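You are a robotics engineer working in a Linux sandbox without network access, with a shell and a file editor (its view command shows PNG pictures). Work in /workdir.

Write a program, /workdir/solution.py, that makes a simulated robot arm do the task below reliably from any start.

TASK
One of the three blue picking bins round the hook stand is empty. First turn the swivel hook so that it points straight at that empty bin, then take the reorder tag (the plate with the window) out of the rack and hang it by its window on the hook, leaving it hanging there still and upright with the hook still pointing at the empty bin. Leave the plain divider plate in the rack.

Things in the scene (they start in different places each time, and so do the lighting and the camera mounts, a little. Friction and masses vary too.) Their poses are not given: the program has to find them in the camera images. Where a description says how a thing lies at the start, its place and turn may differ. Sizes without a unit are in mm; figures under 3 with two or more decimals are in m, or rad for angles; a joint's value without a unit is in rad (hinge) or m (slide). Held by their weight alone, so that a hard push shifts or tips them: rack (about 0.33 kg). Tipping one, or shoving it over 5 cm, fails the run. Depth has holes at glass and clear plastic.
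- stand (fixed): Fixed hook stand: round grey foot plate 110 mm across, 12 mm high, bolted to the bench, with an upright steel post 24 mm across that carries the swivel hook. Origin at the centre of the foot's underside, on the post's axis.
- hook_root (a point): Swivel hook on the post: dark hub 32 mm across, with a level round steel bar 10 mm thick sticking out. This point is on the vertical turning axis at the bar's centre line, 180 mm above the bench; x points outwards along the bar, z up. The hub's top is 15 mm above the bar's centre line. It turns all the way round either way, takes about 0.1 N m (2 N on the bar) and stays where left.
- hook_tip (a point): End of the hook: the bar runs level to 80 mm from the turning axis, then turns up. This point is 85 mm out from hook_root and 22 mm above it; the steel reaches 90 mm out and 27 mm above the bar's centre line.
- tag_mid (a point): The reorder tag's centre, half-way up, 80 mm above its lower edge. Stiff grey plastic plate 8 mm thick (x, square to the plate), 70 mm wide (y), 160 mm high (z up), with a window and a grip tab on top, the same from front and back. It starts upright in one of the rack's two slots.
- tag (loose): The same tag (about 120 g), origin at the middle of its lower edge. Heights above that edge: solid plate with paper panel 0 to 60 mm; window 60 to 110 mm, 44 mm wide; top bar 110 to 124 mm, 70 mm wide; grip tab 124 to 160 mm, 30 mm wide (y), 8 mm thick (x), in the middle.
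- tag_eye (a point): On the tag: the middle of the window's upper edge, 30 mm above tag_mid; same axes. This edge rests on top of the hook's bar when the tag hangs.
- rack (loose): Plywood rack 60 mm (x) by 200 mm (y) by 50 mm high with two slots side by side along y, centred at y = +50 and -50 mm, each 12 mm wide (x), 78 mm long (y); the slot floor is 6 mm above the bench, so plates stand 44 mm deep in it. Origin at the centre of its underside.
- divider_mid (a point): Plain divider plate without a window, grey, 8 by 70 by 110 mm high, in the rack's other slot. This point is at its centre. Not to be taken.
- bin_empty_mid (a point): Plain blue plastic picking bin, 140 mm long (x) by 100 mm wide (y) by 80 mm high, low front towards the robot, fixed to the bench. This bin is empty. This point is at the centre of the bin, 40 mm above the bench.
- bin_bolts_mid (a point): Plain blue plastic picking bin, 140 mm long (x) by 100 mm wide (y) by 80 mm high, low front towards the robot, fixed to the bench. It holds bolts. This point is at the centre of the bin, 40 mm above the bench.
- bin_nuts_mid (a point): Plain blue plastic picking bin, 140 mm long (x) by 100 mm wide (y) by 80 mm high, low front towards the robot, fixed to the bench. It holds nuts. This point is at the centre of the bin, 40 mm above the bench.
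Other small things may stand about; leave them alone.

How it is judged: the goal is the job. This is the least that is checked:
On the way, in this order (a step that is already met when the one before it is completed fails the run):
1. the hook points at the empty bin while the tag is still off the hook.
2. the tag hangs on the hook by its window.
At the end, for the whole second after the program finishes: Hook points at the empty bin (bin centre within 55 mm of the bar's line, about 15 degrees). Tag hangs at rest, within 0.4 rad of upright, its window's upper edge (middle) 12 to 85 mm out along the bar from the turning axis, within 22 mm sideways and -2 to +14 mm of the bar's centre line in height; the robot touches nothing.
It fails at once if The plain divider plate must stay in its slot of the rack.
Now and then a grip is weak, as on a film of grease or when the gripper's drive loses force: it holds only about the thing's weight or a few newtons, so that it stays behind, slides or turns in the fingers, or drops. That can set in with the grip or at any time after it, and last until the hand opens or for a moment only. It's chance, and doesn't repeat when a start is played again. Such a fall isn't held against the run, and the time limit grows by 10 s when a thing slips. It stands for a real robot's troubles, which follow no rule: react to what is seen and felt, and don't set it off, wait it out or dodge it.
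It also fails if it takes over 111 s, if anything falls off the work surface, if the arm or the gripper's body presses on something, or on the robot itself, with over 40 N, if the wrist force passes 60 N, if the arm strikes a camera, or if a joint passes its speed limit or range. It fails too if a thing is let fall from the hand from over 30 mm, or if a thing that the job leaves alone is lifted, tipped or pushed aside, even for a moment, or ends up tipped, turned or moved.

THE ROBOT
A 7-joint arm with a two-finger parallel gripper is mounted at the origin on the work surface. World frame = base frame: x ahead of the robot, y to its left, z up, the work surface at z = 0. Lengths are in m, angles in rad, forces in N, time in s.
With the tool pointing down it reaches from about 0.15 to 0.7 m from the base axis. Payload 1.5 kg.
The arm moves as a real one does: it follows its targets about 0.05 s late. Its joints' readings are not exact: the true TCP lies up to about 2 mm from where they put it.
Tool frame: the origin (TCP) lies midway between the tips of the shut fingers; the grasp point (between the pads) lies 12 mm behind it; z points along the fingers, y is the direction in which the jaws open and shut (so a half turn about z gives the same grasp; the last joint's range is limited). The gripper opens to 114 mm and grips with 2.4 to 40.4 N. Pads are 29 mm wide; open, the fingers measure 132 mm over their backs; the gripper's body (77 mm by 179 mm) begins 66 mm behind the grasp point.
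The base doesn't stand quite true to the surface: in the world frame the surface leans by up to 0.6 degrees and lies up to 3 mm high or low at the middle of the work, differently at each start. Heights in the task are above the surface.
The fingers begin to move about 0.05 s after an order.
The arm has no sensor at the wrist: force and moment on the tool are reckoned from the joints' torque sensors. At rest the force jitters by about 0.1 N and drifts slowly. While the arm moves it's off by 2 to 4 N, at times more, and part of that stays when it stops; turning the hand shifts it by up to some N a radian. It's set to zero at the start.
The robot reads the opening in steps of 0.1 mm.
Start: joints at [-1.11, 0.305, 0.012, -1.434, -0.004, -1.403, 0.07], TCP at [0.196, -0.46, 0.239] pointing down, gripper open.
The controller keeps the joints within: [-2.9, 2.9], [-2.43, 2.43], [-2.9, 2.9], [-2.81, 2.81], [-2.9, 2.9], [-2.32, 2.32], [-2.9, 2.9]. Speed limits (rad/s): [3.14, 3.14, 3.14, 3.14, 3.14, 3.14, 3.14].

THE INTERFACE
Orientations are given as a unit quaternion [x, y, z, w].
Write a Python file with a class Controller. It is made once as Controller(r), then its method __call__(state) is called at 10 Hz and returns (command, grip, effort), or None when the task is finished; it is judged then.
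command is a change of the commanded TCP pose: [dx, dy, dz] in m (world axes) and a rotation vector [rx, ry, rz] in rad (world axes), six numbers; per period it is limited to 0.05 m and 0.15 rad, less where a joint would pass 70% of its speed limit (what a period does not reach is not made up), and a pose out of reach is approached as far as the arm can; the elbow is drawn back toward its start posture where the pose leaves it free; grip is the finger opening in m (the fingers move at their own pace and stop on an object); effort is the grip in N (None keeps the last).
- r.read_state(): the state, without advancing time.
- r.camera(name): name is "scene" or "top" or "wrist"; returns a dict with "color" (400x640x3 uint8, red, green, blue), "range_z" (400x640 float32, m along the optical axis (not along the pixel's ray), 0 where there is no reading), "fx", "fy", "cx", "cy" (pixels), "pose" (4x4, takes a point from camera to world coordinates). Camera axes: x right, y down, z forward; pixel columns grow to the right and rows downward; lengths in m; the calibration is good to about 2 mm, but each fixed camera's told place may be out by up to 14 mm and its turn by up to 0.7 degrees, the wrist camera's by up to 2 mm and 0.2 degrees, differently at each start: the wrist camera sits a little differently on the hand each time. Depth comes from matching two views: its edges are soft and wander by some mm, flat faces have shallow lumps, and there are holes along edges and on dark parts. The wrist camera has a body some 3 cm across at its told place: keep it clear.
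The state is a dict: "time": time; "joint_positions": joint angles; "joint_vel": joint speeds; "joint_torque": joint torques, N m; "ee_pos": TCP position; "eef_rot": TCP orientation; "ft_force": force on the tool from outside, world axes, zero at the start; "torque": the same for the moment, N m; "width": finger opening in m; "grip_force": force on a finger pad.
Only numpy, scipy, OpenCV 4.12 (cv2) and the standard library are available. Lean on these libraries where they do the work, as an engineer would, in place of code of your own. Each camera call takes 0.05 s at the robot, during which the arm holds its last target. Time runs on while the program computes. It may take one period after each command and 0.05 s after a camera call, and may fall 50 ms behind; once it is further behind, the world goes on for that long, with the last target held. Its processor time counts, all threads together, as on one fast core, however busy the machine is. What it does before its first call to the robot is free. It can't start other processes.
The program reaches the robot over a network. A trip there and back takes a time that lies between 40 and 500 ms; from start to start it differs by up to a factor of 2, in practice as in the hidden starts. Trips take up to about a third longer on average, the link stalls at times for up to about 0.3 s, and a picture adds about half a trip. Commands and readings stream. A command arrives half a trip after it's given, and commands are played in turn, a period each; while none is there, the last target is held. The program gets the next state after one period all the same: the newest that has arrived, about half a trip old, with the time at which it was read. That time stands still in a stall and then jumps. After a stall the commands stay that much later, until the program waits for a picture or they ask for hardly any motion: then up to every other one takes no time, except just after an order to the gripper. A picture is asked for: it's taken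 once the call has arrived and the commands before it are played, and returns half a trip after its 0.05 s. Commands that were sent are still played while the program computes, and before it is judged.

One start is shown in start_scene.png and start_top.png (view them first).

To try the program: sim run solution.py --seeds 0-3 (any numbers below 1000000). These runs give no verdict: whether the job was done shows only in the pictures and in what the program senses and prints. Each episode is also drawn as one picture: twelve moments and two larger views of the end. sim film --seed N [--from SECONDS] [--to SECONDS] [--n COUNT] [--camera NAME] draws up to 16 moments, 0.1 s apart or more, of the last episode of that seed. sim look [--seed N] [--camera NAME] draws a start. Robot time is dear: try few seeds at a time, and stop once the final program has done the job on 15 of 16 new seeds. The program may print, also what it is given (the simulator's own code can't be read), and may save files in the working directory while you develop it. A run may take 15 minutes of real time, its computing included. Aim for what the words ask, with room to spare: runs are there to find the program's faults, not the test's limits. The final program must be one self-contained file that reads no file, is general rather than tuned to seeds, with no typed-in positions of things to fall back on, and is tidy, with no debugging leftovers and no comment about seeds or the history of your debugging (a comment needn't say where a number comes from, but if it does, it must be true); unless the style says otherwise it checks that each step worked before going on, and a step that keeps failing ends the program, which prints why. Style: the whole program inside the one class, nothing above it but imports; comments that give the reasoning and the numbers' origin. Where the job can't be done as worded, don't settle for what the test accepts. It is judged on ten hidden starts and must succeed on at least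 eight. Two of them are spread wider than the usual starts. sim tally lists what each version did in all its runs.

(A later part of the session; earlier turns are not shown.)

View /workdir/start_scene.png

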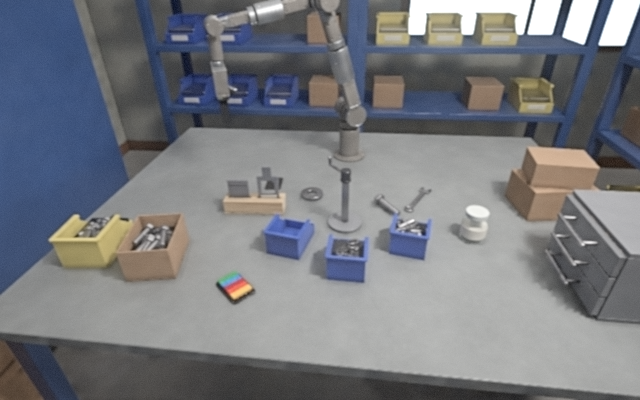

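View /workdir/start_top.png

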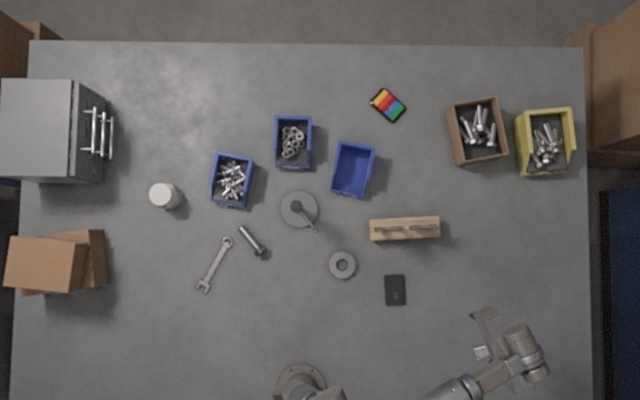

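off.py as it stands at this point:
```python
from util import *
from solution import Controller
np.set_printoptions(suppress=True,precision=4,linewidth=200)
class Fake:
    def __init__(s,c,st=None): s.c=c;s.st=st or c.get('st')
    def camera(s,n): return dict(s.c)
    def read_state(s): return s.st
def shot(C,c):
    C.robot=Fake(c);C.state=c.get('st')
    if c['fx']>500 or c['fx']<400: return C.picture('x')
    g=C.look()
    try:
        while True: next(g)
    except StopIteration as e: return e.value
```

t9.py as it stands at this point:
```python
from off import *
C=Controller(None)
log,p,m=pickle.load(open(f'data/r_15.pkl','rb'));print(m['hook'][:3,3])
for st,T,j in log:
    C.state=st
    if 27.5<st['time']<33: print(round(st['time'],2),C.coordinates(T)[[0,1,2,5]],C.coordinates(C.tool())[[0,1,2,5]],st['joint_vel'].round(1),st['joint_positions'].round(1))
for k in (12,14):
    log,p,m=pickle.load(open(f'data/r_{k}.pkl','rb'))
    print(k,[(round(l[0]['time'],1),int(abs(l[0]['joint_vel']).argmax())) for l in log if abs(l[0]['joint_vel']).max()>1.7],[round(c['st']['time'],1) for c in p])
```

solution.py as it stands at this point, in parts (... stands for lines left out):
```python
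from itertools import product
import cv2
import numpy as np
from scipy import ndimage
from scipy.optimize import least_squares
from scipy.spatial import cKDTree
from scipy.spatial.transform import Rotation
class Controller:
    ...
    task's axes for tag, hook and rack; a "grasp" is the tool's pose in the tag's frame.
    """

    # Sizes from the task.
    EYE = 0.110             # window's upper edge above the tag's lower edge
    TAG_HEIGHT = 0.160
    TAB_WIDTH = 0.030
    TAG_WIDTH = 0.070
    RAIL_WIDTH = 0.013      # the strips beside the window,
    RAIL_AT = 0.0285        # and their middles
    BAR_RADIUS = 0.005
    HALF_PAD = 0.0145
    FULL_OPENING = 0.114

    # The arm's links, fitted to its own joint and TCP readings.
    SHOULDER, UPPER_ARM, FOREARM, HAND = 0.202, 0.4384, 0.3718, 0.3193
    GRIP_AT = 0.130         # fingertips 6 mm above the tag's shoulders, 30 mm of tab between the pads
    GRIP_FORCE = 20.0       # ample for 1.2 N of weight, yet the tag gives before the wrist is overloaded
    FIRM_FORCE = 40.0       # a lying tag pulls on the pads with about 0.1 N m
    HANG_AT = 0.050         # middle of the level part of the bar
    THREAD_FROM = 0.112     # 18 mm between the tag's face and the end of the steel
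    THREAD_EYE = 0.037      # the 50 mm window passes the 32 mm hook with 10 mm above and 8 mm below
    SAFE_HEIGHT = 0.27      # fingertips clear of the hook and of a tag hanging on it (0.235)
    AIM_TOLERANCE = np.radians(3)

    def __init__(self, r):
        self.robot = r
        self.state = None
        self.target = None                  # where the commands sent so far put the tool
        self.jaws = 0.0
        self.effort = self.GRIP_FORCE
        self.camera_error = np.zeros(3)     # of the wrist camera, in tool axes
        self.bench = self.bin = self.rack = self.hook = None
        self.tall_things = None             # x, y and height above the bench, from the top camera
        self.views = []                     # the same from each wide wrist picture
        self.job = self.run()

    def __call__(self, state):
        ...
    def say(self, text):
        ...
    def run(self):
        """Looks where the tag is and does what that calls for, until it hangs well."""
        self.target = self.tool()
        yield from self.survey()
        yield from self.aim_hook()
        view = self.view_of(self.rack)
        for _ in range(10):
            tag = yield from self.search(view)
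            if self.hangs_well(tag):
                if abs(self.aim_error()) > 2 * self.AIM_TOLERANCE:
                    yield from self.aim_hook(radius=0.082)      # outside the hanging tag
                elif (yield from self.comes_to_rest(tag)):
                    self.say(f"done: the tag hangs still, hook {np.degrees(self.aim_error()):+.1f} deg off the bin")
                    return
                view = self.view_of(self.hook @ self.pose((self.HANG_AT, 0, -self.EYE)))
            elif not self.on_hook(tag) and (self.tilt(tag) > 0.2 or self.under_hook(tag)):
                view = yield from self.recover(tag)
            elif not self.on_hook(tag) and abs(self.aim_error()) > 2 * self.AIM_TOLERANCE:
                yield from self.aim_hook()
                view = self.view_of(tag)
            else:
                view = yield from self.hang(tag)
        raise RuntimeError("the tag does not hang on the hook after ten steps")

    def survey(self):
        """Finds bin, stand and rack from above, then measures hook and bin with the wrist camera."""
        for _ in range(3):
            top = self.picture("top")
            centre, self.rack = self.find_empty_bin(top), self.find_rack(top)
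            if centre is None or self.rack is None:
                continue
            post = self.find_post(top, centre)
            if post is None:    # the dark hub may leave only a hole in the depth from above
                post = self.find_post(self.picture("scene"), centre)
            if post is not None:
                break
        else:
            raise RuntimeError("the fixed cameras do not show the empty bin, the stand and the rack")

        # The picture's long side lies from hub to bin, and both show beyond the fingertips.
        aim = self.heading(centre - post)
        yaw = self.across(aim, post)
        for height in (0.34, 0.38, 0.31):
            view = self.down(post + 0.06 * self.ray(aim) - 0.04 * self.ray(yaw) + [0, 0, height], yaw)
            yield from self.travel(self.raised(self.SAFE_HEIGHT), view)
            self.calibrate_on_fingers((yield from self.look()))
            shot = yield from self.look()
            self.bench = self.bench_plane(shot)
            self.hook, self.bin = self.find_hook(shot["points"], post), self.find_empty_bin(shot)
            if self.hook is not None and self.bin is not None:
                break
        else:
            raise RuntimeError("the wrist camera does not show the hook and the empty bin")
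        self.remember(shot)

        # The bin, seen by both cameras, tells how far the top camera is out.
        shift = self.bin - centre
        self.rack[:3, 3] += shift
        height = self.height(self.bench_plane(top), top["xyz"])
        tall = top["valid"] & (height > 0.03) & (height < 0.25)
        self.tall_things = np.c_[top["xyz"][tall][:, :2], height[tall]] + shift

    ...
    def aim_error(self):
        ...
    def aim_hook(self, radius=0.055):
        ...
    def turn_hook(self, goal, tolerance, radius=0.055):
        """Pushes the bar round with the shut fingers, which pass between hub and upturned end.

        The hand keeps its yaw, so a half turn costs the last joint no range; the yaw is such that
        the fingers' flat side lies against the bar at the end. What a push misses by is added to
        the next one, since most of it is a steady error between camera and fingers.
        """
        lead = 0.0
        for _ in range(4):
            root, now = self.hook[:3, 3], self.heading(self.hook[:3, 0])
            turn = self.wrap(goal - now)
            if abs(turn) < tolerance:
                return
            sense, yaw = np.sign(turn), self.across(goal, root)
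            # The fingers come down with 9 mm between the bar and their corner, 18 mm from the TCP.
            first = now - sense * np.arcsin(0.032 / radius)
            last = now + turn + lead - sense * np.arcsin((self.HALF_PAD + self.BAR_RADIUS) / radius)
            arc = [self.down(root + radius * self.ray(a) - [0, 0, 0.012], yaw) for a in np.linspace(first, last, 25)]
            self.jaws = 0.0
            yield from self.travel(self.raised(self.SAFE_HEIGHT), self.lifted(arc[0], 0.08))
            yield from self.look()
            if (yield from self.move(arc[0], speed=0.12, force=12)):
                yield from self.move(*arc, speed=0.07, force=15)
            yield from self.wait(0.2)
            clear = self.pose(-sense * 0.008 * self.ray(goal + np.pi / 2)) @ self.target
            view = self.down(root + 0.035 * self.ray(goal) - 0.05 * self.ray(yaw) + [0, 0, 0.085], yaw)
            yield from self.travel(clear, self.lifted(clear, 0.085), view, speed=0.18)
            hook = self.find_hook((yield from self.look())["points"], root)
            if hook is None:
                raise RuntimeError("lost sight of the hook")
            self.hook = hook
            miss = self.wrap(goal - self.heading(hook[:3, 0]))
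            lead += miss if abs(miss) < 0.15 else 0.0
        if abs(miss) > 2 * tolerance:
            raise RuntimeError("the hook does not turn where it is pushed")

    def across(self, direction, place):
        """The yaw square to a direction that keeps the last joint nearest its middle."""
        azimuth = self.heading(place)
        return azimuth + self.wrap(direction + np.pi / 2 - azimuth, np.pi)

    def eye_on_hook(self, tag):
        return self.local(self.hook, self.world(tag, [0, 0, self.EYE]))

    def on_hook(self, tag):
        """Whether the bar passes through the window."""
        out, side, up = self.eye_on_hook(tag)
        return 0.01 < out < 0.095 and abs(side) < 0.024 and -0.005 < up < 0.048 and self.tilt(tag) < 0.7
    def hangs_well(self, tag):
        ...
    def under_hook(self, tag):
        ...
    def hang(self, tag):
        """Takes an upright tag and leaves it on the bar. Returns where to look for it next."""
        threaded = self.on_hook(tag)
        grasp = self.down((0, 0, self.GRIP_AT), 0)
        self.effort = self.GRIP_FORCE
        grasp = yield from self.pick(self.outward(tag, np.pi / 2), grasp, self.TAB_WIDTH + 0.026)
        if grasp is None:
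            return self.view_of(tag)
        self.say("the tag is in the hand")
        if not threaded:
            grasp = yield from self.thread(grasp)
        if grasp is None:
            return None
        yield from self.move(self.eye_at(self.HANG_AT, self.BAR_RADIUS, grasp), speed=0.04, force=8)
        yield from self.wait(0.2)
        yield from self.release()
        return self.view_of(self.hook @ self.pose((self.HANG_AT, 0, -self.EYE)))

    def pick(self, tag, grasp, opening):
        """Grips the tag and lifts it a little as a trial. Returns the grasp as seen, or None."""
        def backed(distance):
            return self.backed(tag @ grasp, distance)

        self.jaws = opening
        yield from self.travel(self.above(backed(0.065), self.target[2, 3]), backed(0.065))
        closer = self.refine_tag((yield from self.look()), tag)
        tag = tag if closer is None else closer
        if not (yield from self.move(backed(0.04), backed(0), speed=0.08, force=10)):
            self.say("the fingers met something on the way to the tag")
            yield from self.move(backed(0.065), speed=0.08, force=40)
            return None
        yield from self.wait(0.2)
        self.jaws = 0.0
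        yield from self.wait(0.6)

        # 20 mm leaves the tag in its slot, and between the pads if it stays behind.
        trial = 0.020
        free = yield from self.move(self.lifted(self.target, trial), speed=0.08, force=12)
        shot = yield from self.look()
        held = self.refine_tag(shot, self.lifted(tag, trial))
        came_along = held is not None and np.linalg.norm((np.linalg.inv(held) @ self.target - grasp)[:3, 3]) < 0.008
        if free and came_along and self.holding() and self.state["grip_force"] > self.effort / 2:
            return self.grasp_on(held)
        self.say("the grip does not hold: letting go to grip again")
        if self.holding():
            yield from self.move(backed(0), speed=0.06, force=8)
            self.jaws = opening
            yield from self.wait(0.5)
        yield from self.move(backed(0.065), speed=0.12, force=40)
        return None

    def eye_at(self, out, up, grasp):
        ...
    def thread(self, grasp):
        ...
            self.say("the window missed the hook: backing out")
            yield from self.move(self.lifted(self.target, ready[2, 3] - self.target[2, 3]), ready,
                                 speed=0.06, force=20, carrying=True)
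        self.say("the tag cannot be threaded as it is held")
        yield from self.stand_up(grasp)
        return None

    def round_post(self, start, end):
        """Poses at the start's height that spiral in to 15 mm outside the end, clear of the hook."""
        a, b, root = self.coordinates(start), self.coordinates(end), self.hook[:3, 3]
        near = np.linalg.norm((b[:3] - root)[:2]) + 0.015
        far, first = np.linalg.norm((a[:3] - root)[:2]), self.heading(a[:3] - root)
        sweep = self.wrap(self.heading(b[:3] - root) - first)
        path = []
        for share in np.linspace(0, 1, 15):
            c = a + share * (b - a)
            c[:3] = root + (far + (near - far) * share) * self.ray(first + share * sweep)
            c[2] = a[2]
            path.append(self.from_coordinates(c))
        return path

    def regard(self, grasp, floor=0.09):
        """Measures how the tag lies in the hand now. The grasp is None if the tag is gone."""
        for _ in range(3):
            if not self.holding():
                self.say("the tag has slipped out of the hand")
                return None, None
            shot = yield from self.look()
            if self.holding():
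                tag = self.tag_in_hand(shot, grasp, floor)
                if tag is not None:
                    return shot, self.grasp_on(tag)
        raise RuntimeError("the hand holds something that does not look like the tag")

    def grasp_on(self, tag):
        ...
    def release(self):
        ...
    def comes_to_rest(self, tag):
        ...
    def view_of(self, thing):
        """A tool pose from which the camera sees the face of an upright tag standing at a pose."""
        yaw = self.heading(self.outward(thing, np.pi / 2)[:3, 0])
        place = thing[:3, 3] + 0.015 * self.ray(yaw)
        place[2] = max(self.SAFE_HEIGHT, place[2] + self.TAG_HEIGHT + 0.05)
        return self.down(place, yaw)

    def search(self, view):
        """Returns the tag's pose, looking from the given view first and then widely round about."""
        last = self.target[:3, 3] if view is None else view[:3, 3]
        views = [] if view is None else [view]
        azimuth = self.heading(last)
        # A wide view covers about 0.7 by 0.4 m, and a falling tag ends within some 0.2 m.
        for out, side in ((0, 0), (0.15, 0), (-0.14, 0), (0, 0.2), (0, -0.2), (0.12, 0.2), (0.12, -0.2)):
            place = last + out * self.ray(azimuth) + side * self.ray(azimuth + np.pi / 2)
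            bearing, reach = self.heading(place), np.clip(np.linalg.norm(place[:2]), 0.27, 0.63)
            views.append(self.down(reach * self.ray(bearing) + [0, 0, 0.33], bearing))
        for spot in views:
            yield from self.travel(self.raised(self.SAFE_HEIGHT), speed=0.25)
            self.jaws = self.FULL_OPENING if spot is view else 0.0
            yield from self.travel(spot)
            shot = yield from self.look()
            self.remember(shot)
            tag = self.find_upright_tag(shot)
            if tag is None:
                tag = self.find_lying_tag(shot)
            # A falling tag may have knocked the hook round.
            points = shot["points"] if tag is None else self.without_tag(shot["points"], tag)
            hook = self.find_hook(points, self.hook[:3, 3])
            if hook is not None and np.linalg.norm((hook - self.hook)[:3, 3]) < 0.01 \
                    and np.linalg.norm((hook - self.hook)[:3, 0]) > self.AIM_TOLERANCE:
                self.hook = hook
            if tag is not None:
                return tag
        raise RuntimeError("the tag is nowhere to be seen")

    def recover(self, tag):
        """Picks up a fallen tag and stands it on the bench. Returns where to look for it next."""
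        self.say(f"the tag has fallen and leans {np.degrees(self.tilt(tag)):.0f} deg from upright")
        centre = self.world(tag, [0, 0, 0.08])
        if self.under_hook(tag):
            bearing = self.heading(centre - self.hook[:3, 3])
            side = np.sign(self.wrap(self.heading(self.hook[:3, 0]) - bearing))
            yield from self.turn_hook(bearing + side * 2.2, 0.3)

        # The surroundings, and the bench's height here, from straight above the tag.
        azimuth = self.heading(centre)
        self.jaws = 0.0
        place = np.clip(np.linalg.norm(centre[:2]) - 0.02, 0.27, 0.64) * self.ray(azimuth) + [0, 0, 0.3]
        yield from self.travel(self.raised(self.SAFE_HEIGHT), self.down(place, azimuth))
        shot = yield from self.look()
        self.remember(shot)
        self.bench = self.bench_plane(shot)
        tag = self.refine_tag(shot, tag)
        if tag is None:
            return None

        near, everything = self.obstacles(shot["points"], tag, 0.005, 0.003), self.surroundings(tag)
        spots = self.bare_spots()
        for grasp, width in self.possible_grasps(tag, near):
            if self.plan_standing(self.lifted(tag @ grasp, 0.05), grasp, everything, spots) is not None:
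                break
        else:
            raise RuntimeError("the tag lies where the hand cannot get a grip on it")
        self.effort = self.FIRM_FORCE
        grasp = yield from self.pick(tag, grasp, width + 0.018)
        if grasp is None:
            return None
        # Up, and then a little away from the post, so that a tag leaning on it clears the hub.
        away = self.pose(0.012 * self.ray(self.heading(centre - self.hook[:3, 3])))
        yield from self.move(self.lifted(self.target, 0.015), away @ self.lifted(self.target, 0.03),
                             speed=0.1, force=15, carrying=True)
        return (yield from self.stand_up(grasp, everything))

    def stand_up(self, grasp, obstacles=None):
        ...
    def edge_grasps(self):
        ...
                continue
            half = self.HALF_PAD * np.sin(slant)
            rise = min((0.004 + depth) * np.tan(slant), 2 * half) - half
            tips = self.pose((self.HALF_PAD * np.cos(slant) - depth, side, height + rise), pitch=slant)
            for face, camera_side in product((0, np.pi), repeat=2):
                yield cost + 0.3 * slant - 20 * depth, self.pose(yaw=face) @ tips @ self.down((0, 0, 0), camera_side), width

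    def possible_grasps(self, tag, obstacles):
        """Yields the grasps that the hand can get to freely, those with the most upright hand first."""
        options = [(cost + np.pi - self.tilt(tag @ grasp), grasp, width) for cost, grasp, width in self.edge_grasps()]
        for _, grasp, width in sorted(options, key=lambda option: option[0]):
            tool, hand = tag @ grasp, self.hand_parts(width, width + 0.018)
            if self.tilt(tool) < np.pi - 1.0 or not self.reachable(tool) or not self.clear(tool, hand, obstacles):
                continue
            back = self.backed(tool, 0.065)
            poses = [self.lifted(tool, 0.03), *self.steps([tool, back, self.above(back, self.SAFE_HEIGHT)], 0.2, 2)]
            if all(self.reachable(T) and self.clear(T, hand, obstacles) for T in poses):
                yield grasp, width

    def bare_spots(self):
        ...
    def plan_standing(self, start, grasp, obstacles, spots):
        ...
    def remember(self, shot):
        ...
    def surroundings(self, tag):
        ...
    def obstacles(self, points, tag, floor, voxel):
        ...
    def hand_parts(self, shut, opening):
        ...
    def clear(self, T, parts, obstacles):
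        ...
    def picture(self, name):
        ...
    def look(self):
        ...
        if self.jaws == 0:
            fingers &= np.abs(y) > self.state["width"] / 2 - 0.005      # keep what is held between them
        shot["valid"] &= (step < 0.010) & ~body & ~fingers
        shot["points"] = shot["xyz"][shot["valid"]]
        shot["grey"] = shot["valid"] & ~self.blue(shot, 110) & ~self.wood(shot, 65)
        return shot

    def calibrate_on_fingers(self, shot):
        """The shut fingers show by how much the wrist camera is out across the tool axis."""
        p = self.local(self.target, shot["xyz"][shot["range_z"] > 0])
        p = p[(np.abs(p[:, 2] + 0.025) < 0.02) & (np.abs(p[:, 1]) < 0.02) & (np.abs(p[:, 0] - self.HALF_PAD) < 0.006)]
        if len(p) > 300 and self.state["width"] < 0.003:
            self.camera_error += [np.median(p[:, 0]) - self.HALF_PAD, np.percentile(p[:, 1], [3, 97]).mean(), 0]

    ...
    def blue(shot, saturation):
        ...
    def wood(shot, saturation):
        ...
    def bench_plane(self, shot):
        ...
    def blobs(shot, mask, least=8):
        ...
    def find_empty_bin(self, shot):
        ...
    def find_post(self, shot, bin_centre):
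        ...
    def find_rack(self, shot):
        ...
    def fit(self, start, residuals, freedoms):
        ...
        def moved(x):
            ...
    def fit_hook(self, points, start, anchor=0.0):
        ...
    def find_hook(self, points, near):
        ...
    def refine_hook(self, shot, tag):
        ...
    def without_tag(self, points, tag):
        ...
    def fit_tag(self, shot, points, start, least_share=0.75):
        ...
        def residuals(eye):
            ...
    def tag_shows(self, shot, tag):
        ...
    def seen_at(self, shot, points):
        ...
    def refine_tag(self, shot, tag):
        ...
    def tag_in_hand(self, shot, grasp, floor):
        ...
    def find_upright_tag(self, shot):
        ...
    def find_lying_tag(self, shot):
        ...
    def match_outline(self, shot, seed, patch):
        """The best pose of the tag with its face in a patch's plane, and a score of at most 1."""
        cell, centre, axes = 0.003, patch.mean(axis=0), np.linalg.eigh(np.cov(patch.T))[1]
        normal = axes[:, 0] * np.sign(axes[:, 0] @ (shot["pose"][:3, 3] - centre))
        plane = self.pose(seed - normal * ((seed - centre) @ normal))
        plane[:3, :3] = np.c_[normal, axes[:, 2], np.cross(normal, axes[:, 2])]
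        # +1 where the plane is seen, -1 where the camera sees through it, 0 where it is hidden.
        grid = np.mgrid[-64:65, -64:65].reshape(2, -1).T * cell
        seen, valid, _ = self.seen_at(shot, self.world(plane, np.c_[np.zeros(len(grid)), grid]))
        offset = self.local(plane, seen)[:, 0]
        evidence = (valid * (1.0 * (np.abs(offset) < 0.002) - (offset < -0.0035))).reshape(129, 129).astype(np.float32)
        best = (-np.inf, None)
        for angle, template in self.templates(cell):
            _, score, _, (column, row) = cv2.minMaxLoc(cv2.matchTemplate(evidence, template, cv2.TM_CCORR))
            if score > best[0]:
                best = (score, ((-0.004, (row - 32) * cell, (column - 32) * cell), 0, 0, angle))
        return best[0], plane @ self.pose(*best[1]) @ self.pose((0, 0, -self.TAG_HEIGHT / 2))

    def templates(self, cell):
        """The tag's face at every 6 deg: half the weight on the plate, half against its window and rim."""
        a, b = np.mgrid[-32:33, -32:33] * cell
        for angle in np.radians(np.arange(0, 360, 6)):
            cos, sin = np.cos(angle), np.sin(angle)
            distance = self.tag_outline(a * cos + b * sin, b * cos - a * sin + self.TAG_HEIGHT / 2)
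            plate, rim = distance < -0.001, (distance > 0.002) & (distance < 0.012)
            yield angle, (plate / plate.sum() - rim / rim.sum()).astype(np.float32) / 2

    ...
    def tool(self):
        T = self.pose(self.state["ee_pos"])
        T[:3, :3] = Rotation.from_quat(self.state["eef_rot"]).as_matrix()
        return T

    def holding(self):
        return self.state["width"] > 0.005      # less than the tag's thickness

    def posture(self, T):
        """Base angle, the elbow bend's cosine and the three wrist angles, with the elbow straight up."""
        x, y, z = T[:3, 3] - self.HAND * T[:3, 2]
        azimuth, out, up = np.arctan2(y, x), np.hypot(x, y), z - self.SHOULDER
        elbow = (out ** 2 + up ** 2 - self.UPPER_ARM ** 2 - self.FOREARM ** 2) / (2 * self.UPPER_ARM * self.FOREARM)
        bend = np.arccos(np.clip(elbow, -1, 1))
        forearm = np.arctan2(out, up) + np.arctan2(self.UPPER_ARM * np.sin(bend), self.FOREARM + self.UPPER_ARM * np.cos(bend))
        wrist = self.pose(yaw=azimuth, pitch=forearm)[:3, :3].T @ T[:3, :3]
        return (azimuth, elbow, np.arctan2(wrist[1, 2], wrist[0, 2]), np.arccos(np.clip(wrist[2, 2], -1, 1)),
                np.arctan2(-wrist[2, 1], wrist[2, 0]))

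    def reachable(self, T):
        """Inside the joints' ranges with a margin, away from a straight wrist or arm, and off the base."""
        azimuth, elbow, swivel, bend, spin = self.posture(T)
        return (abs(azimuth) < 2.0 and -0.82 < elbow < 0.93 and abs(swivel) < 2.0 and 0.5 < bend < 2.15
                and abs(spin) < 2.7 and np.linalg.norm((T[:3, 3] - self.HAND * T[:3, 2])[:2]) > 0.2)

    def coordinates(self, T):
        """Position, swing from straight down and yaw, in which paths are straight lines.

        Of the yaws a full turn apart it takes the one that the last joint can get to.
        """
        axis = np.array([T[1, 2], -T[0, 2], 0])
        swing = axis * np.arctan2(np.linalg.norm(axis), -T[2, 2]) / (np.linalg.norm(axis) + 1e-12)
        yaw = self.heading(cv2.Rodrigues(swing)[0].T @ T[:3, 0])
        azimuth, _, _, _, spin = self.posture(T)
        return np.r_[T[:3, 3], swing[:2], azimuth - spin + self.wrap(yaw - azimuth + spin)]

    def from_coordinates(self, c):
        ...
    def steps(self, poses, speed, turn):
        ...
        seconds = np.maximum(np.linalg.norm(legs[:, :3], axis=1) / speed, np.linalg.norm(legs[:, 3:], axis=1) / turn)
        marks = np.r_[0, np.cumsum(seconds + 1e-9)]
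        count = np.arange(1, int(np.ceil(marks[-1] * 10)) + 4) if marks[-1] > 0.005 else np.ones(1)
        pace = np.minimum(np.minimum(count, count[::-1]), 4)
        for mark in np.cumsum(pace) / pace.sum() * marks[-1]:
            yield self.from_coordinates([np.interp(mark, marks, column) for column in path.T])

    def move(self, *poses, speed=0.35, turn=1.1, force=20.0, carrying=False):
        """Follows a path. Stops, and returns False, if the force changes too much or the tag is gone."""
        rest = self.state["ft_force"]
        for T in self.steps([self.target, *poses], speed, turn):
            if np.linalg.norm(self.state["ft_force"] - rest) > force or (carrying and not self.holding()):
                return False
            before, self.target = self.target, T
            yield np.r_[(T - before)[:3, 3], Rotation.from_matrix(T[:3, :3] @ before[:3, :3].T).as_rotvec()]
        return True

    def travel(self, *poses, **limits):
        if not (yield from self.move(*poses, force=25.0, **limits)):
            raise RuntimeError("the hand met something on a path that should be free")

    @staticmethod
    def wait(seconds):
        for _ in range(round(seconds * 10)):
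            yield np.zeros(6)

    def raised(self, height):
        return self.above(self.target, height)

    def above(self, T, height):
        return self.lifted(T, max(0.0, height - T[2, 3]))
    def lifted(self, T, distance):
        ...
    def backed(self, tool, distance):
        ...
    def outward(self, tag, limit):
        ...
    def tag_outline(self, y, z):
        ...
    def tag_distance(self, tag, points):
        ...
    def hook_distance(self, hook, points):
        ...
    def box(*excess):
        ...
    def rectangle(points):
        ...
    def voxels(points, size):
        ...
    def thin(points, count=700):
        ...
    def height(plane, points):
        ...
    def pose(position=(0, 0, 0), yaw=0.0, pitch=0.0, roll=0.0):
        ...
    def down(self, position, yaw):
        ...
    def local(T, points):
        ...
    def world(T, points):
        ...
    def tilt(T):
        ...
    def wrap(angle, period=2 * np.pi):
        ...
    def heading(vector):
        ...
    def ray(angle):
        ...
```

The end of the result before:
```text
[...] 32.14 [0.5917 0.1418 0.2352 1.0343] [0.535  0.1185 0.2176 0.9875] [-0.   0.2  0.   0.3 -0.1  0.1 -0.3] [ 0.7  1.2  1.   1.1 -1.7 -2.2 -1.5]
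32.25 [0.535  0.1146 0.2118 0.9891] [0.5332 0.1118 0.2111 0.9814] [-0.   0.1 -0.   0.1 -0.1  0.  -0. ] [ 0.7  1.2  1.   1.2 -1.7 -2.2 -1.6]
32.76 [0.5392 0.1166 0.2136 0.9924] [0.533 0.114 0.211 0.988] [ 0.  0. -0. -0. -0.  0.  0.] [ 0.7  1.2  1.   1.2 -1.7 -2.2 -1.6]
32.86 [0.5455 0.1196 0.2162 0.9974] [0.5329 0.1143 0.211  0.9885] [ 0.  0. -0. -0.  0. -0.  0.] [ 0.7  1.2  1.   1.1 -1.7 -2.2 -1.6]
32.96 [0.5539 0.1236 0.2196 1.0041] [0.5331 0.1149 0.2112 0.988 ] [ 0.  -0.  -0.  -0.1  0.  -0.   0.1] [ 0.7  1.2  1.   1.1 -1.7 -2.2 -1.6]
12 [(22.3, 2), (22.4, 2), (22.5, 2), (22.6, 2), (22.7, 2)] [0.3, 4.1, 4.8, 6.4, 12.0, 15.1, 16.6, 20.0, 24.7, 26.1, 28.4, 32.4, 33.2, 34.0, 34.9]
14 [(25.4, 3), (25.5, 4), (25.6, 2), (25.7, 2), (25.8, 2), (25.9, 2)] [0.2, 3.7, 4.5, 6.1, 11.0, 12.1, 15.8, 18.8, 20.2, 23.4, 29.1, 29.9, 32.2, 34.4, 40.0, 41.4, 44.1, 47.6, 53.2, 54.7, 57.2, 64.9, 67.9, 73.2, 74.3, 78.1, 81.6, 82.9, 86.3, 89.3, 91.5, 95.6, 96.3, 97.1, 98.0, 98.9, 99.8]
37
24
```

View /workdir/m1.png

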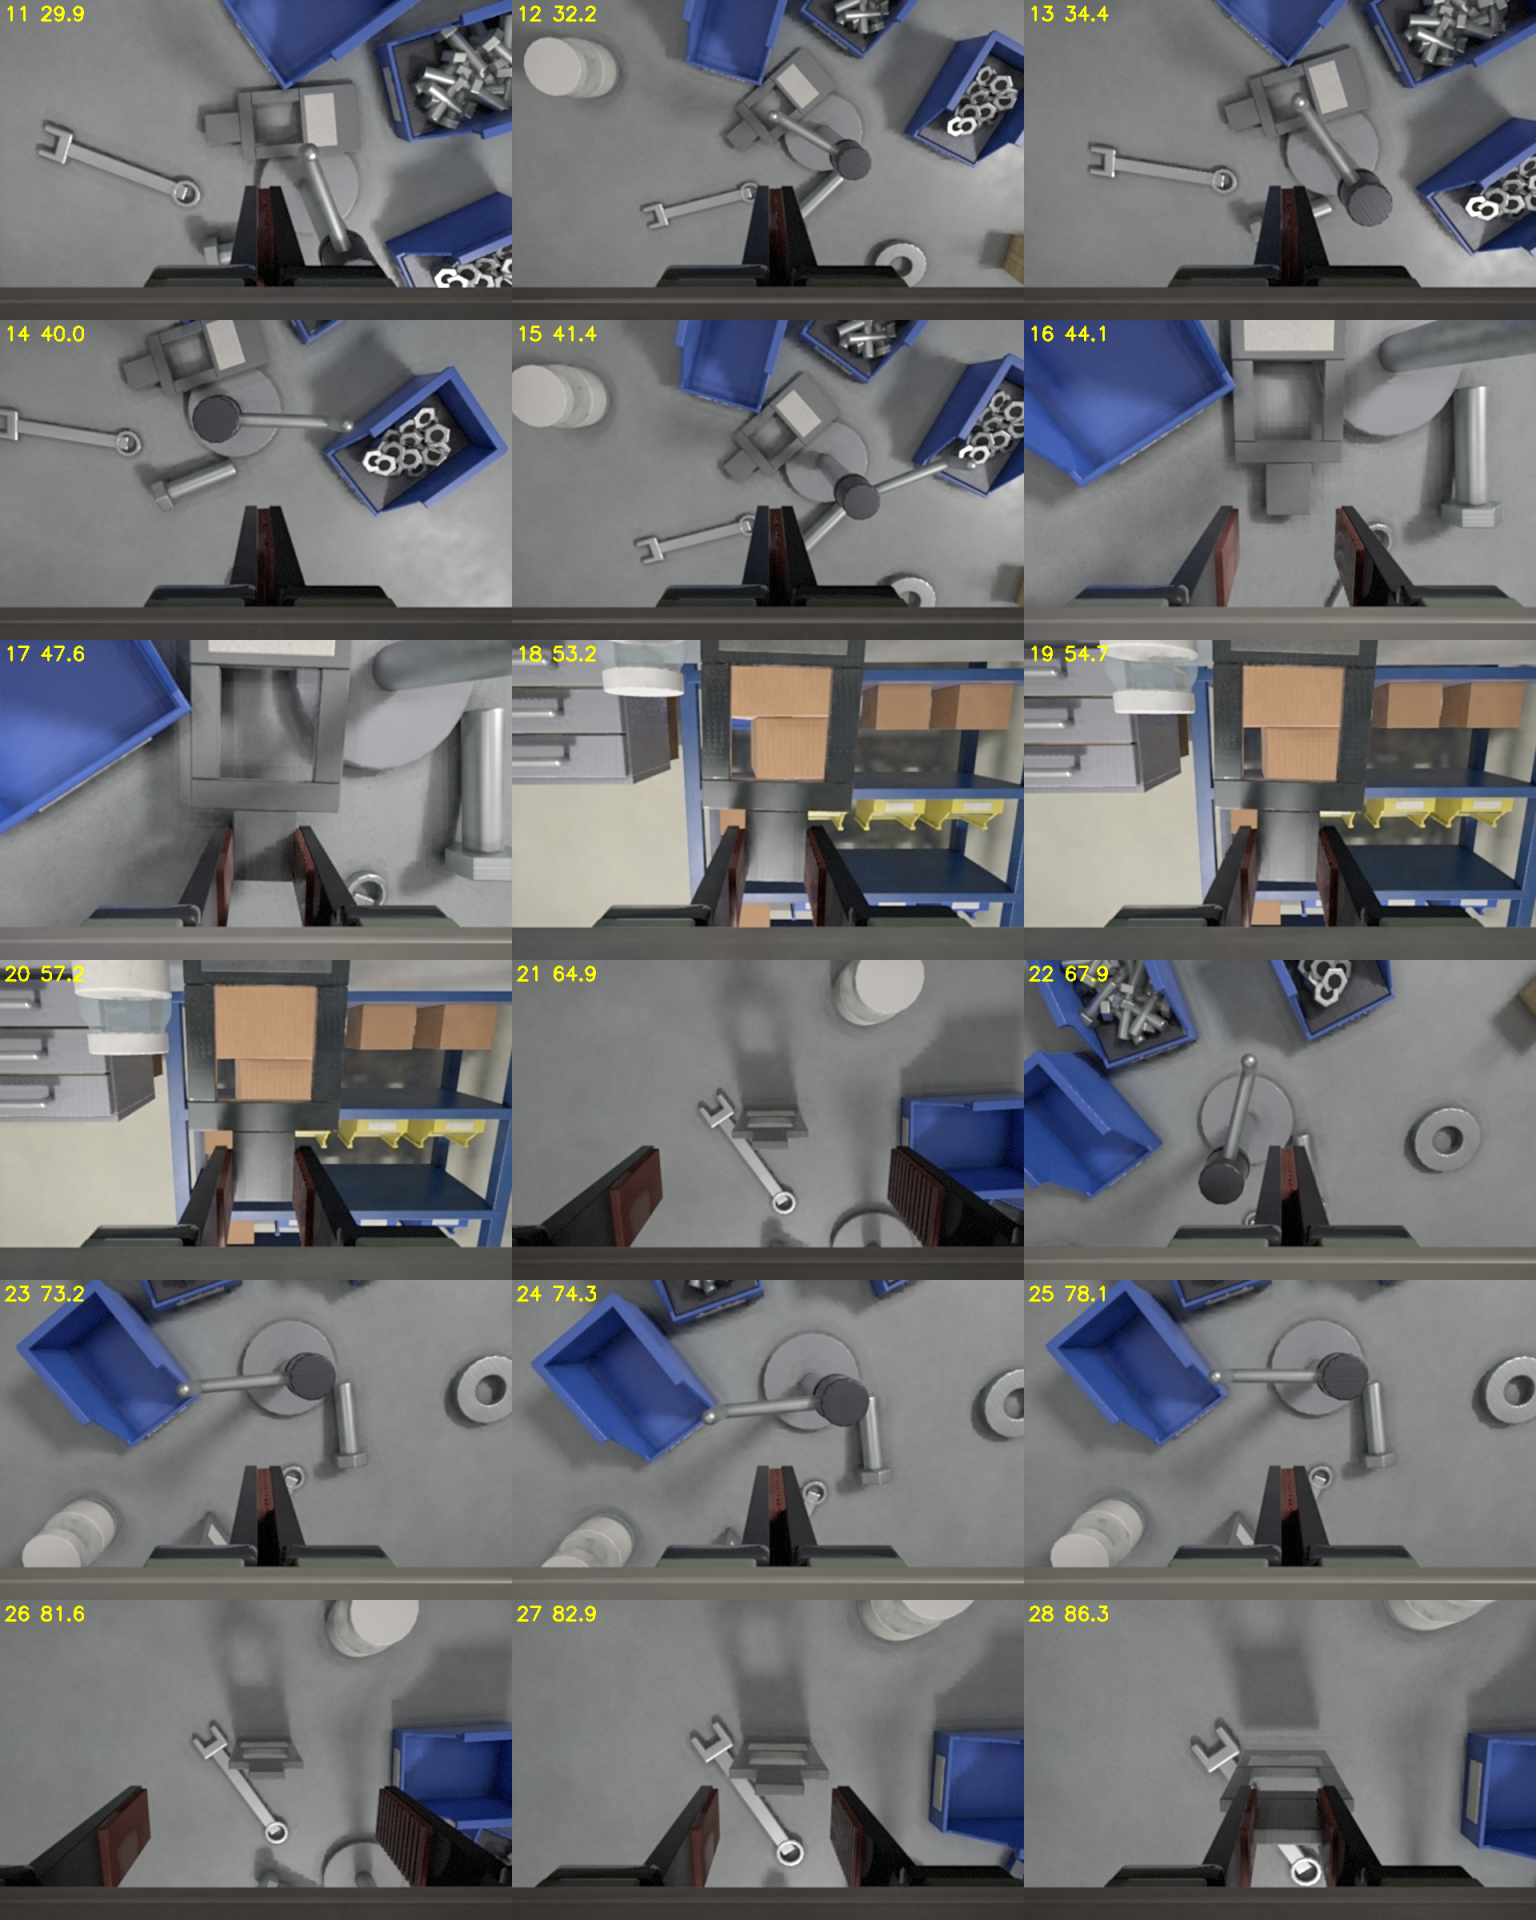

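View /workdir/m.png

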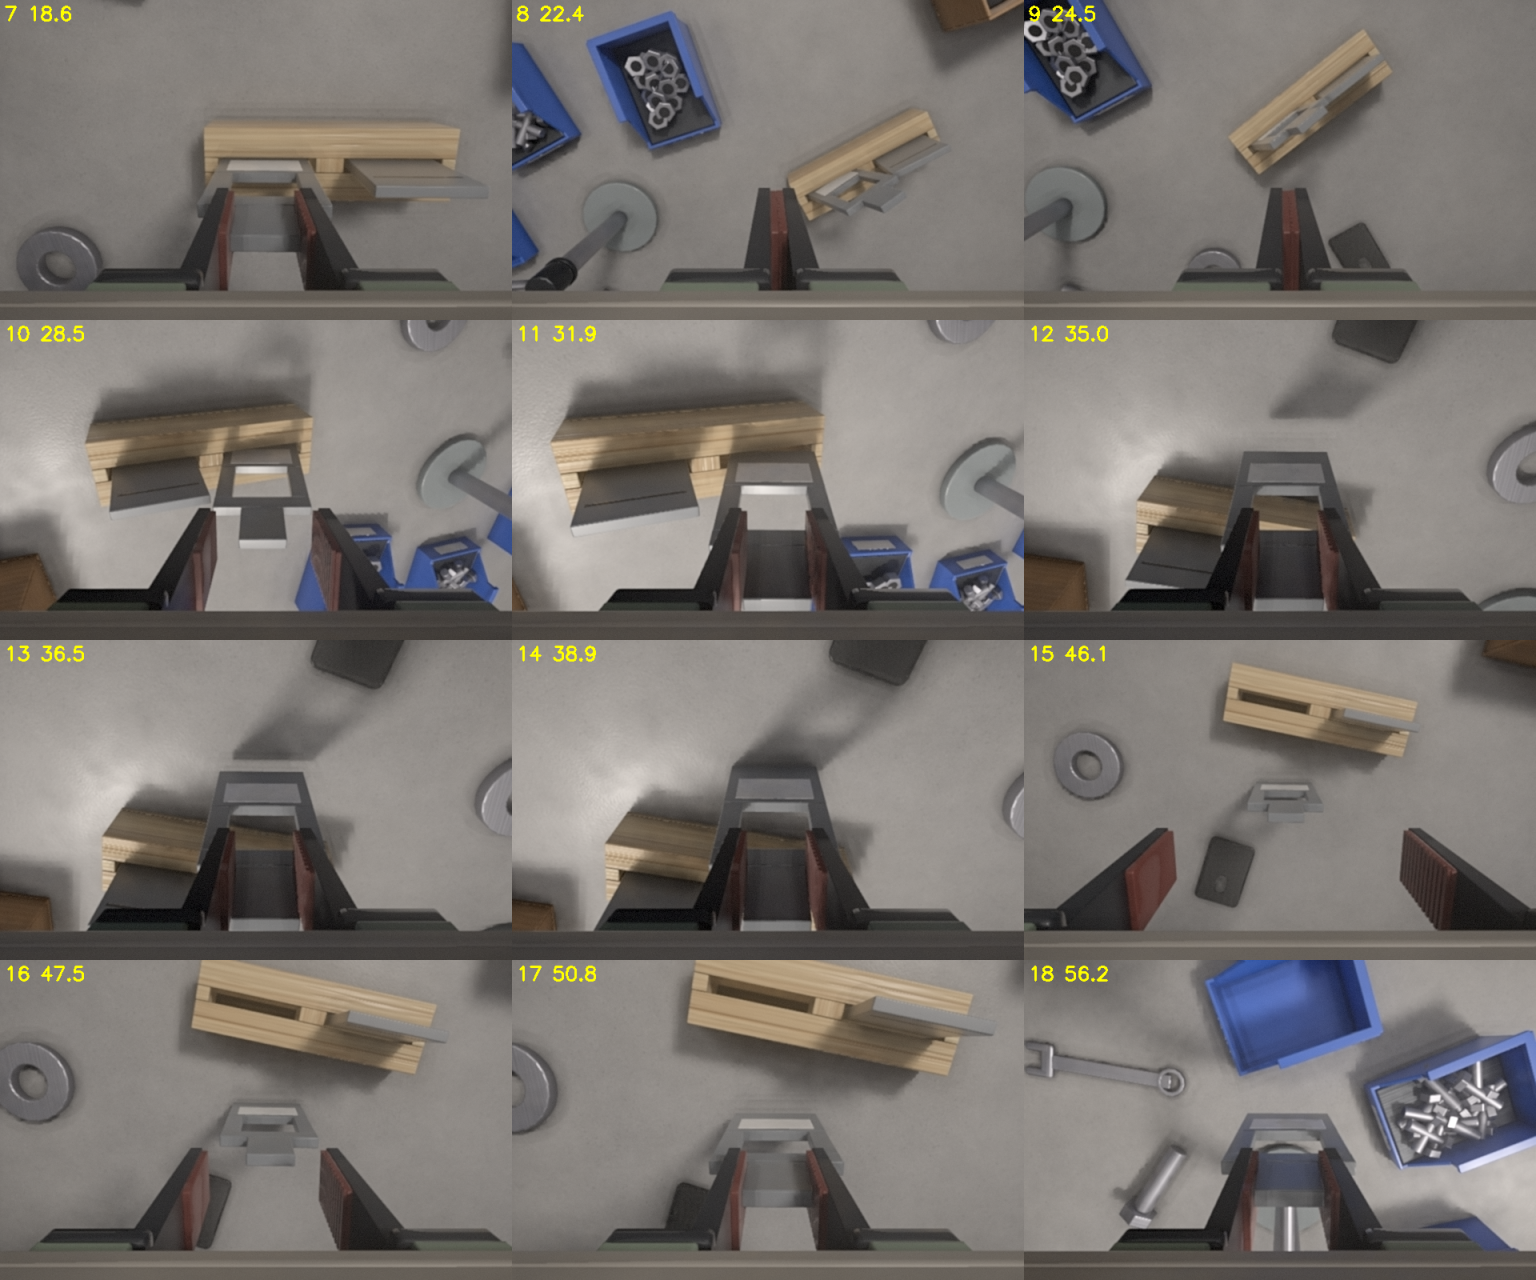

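```bash
cd /workdir; cat > ed.py <<'E'
s=open('solution.py').read()
def rep(a,b,n=1):
    global s
    assert s.count(a)==n,(s.count(a),a)
    s=s.replace(a,b)
def between(a,b,new):
    global s
    assert s.count(a)==1,a
    i=s.index(a);j=s.index(b,i);s=s[:i]+new+s[j:]
def save(): open('solution.py','w').write(s)
E
cat > t10.py <<'E'
from off import *
for k in range(10,18):
    C=Controller(None)
    log,p,m=pickle.load(open(f'data/r_{k}.pkl','rb'))
    s0=shot(C,p[0]);b=C.find_empty_bin(s0);post=C.find_post(s0,b)
    C.calibrate_on_fingers(shot(C,p[1]));s=shot(C,p[2]);C.bench=C.bench_plane(s);C.hook=C.find_hook(s['points'],post);C.bin=C.find_empty_bin(s)
    h0=C.hook;e0=C.aim_error();goal=C.heading(C.bin-h0[:3,3])
    s=shot(C,p[3]);h1=C.find_hook(s['points'],post)
    s=shot(C,p[4]);C.hook=C.find_hook(s['points'],post)
    G=C.pose(h0[:3,3],goal)
    low=[l for l in log if p[3]['st']['time']<l[0]['time']<p[4]['st']['time'] and l[0]['ee_pos'][2]<h0[2,3]-.008]
    y=np.array([C.local(G,l[0]['ee_pos']) for l in low]);y=y[y[:,0]>.03];yy=(y[:,1]*np.sign(e0)).max()
    print(k,'turn',np.degrees(e0).round(),'miss',np.degrees(C.wrap(goal-C.heading(C.hook[:3,0]))).round(1),'cam',C.camera_error[:2],'root2',C.local(G,C.hook[:3,3]),None if h1 is None else C.local(G,h1[:3,3]),'reached',round(yy+.0195,4),'toolx',np.round(C.target[:3,0]@G[:3,1]))
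E
python3 t10.py
python3 - <<'E'
exec(open('ed.py').read())
between('''    def round_post''','''    def regard(''','''    def round_post(self, start, end):
        """The shortest reachable path, at the start's height, that keeps 15 mm outside the end's circle."""
        a, b, root = self.coordinates(start), self.coordinates(end), self.hook[:3, 3]
        radius = np.linalg.norm((b[:3] - root)[:2]) + 0.015
        first = self.heading(a[:3] - root)
        tangent = np.arccos(min(1.0, radius / np.linalg.norm((a[:3] - root)[:2])))
        short_way = self.wrap(self.heading(b[:3] - root) - first)
        paths = []
        for sweep in (short_way, short_way - np.copysign(2 * np.pi, short_way)):
            angles = first + np.sign(sweep) * np.linspace(min(tangent, abs(sweep)), abs(sweep), 12)
            places = np.array([a[:2], *(root[:2] + radius * self.ray(angle)[:2] for angle in angles)])
            way = np.cumsum(np.linalg.norm(np.diff(places, axis=0), axis=1)) + 1e-6
            paths.append([self.from_coordinates(np.r_[place, a[2], a[3:] + share * (b - a)[3:]])
                          for place, share in zip(places[1:], way / way[-1])])
        return min(paths, key=lambda path: not all(map(self.reachable, path[:-3])))

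''')
between('''    def move(self''','''    def travel(''','''    def move(self, *poses, speed=0.35, turn=1.1, force=20.0, carrying=False):
        """Follows a path. Stops, and returns False, if the force changes too much or the tag is gone."""
        rest = self.state["ft_force"]
        for goal in self.steps([self.target, *poses], speed, turn):
            # What passes 0.22 rad a period on a joint is cut off and not made up: split such steps.
            change = np.abs(self.wrap(self.posture(goal) - self.posture(self.target))).max()
            parts = int(np.clip(np.ceil(change / 0.16), 1, 4))
            spin = Rotation.from_matrix(goal[:3, :3] @ self.target[:3, :3].T).as_rotvec() / parts
            shift = (goal - self.target)[:3, 3] / parts
            for _ in range(parts):
                if np.linalg.norm(self.state["ft_force"] - rest) > force or (carrying and not self.holding()):
                    return False
                turned = cv2.Rodrigues(spin)[0] @ self.target[:3, :3]
                self.target = self.pose(self.target[:3, 3] + shift)
                self.target[:3, :3] = turned
                yield np.r_[shift, spin]
        return True

''')
between('''    def posture(self''','''    def coordinates(self''','''    def posture(self, T):
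        """Base angle, elbow bend and the three wrist angles for a tool pose, with the elbow straight up."""
        x, y, z = T[:3, 3] - self.HAND * T[:3, 2]
        azimuth, out, up = np.arctan2(y, x), np.hypot(x, y), z - self.SHOULDER
        upper, fore = self.UPPER_ARM, self.FOREARM
        elbow = np.arccos(np.clip((out ** 2 + up ** 2 - upper ** 2 - fore ** 2) / (2 * upper * fore), -1, 1))
        slope = np.arctan2(out, up) + np.arctan2(upper * np.sin(elbow), fore + upper * np.cos(elbow))
        wrist = self.pose(yaw=azimuth, pitch=slope)[:3, :3].T @ T[:3, :3]
        return np.array([azimuth, elbow, np.arctan2(wrist[1, 2], wrist[0, 2]), np.arccos(np.clip(wrist[2, 2], -1, 1)),
                         np.arctan2(-wrist[2, 1], wrist[2, 0])])

    def reachable(self, T):
        """Inside the joints' ranges with a margin, away from a straight wrist or arm, and off the base."""
        azimuth, elbow, swivel, bend, spin = self.posture(T)
        return (abs(azimuth) < 2.0 and 0.45 < elbow < 2.5 and abs(swivel) < 2.0 and 0.5 < bend < 2.15
                and abs(spin) < 2.7 and np.linalg.norm((T[:3, 3] - self.HAND * T[:3, 2])[:2]) > 0.2)

''')
rep('''    def calibrate_on_fingers''','''    def look_from(self, view, jaws=0.0):
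        """Goes over everything to a view, drawn in towards the base where it would stretch the arm."""
        while self.posture(view)[1] < 0.6:
            view = self.pose(-0.01 * self.ray(self.posture(view)[0])) @ view
        yield from self.travel(self.raised(self.SAFE_HEIGHT), speed=0.25)
        self.jaws = jaws
        yield from self.travel(view)
        return (yield from self.look())

    def calibrate_on_fingers''')
rep('''            yield from self.travel(self.raised(self.SAFE_HEIGHT), view)
            self.calibrate_on_fingers((yield from self.look()))
''','''            self.calibrate_on_fingers((yield from self.look_from(view)))
''')
between('''    def search(self''','''    def recover(''','''    def hook_view(self):
        return self.view_of(self.hook @ self.pose((self.HANG_AT, 0, -self.EYE)))

    def wide_view(self, place, offset=(0, 0), slanted=False):
        """A high tool pose, offset outwards and sideways from a place and looking down or at it."""
        axes = self.pose(yaw=self.heading(place))
        shift = self.world(axes, [*offset, 0])
        spot = place[:2] + shift[:2]
        view = self.down([*spot * max(1.0, 0.25 / np.linalg.norm(spot)), 0.32], self.heading(spot))
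        if slanted:
            view[:3, :3] = cv2.Rodrigues(np.cross([0, 0, 1], shift) / 0.35)[0] @ view[:3, :3]
        return view

    def search(self, view):
        """Returns the tag's pose, looking from the given view first and then widely round about."""
        last = self.target[:3, 3] if view is None else view[:3, 3]
        # A wide view covers about 0.7 by 0.4 m, and a falling tag ends within some 0.2 m. The
        # slanted ones are for a tag that has come to rest on an edge.
        views = [self.wide_view(last), self.wide_view(last, (-0.14, 0), True), self.wide_view(last, (0, 0.16), True),
                 self.wide_view(last, (0.13, 0)), self.wide_view(last, (0, -0.16), True),
                 self.wide_view(last, (-0.16, 0)), self.wide_view(last, (0, 0.25)), self.wide_view(last, (0, -0.25))]
        views = [spot for spot in views if self.posture(spot)[3] > 0.4]     # not with a straight wrist
        for spot in views if view is None else [view, *views]:
            shot = yield from self.look_from(spot, self.FULL_OPENING if spot is view else 0.0)
            self.remember(shot)
            self.notice_hook(shot["points"])
            tag = self.find_upright_tag(shot)
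            if tag is None:
                tag = self.find_lying_tag(shot)
            if tag is not None:
                self.notice_hook(self.without_tag(shot["points"], tag))
                return tag
        raise RuntimeError("the tag is nowhere to be seen")

    def notice_hook(self, points):
        """A falling tag may knock the hook round. Small differences are the far view's own error."""
        hook = self.find_hook(points, self.hook[:3, 3])
        if hook is not None:
            turned, moved = np.linalg.norm((hook - self.hook)[:3, [0, 3]], axis=0)
            if moved < 0.01 and turned > self.AIM_TOLERANCE:
                self.hook = hook

''')
rep('''                view = self.view_of(self.hook @ self.pose((self.HANG_AT, 0, -self.EYE)))
''','''                view = self.hook_view()
''')
rep('''        if grasp is None:
            return None
        yield from self.move(self.eye_at(self.HANG_AT, self.BAR_RADIUS, grasp), speed=0.04, force=8)
        yield from self.wait(0.2)
        yield from self.release()
        return self.view_of(self.hook @ self.pose((self.HANG_AT, 0, -self.EYE)))
''','''        if grasp is not None:
            yield from self.move(self.eye_at(self.HANG_AT, self.BAR_RADIUS, grasp), speed=0.04, force=8)
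            yield from self.wait(0.2)
            yield from self.release()
        return self.hook_view() if np.linalg.norm((self.target - self.hook)[:2, 3]) < 0.11 else None
''')
between('''        azimuth = self.heading(centre)
        self.jaws = 0.0''','''        near, everything''','''        shot = yield from self.look_from(self.wide_view(centre, (-0.02, 0)))
        self.remember(shot)
        self.bench = self.bench_plane(shot)
        closer = self.refine_tag(shot, tag)
        if closer is not None:
            tag = closer
        elif abs(tag[2, 0]) > 0.5:      # its face should have shown from here, so it has moved
            return None

''')
rep('''        return (yield from self.stand_up(grasp, everything))
''','''        view = yield from self.stand_up(grasp, everything)
        if view is not None and abs(self.aim_error()) > 2 * self.AIM_TOLERANCE:
            yield from self.aim_hook()
        return view
''')
# face grasps
rep('''    TAG_WIDTH = 0.070
''','''    TAG_WIDTH = 0.070
    THICKNESS = 0.008
''')
rep('''    def possible_grasps''','''    def face_grasps(self):
        """The same for a tag on its edge: grasps on both faces where the tab meets the top bar."""
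        for slant, camera_side in product(np.radians(np.arange(-90, 91, 15)), (np.pi / 2, -np.pi / 2)):
            yield 0.6, self.pose((0, 0, 0.12), roll=slant) @ self.down((0, 0, 0), camera_side), self.THICKNESS

    @staticmethod
    def edge_on(grasp):
        """With the pads on its faces the camera sees only the tag's edge, too little to measure it by."""
        return abs(grasp[0, 1]) > 0.7

    def possible_grasps''')
rep('''        options = [(cost + np.pi - self.tilt(tag @ grasp), grasp, width) for cost, grasp, width in self.edge_grasps()]
''','''        options = [(cost + np.pi - self.tilt(tag @ grasp), grasp, width)
                   for cost, grasp, width in (*self.edge_grasps(), *self.face_grasps())]
''')
rep('''        held = self.refine_tag(shot, self.lifted(tag, trial))
''','''        held = self.lifted(tag, trial)
        if not self.edge_on(grasp):
            held = self.refine_tag(shot, held)
''')
rep('''            if self.holding():
                tag = self.tag_in_hand(shot, grasp, floor)
''','''            if self.holding() and self.edge_on(grasp):
                return shot, grasp
            if self.holding():
                tag = self.tag_in_hand(shot, grasp, floor)
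''')
rep('''        return self.state["width"] > 0.005      # less than the tag's thickness''','''        return self.state["width"] > self.THICKNESS / 2''')
rep('''        self.job = self.run()
''','''        self.templates = list(self.outline_templates())
        self.job = self.run()
''')
rep("in self.templates(cell):","in self.templates:")
rep("def templates(self, cell):","def outline_templates(self):")
rep("np.mgrid[-32:33, -32:33] * cell","np.mgrid[-32:33, -32:33] * self.CELL")
rep("cell, centre, axes = 0.003, patch","cell, centre, axes = self.CELL, patch")
rep('''    AIM_TOLERANCE = np.radians(3)
''','''    AIM_TOLERANCE = np.radians(3)
    CELL = 0.003            # grid on which a fallen tag's outline is matched
''')
rep('''        lead = 0.0
''','''        lead, yaw = 0.0, self.across(goal, self.hook[:3, 3])
''')
rep('''            sense, yaw = np.sign(turn), self.across(goal, root)
''','''            sense = np.sign(turn)
''')
between('''    def across(''','''    def eye_on_hook''','''    def across(self, direction, place):
        """A yaw square to a direction: the one nearer the present yaw, if the last joint allows it."""
        azimuth, now = self.heading(place), self.heading(self.target[:3, 0])
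        yaw = now + self.wrap(direction + np.pi / 2 - now, np.pi)
        return yaw if abs(self.wrap(yaw - azimuth)) < 1.9 else yaw + np.pi

''')
save()
E
```

```text
10 turn 179.0 miss -2.6 cam [-0.0015  0.0027] root2 [ 0.0018  0.0001 -0.0004] [ 0.0013  0.0003 -0.0001] reached 0.0003 toolx 1.0
11 turn -142.0 miss -3.1 cam [-0.0044 -0.0011] root2 [0.0012 0.0005 0.0001] [ 0.0018  0.0003 -0.0001] reached -0.0004 toolx 1.0
12 turn -130.0 miss -0.6 cam [-0.0001 -0.0006] root2 [ 0.0008  0.0002 -0.0004] [ 0.0007 -0.0004 -0.0004] reached -0.0 toolx 1.0
13 turn -142.0 miss -4.1 cam [-0.0044 -0.0011] root2 [ 0.0014 -0.0001  0.0002] [ 0.0019  0.0001 -0.0001] reached -0.001 toolx 1.0
14 turn -103.0 miss -3.9 cam [0.0024 0.0024] root2 [-0.0004 -0.0014 -0.0001] [ 0.0006 -0.0007 -0.0003] reached -0.0006 toolx -1.0
15 turn -120.0 miss -0.9 cam [-0.0002 -0.0022] root2 [0.0008 0.0005 0.    ] [ 0.002  -0.0009 -0.    ] reached -0.001 toolx -1.0
16 turn -123.0 miss -1.0 cam [-0.0018  0.0014] root2 [0.0008 0.0003 0.0001] [ 0.0016 -0.0004  0.0002] reached -0.0015 toolx -1.0
17 turn 124.0 miss -2.4 cam [-0.0038 -0.0003] root2 [ 0.0001 -0.0005 -0.0002] [ 0.0005  0.0002 -0.0002] reached -0.0004 toolx 1.0
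```

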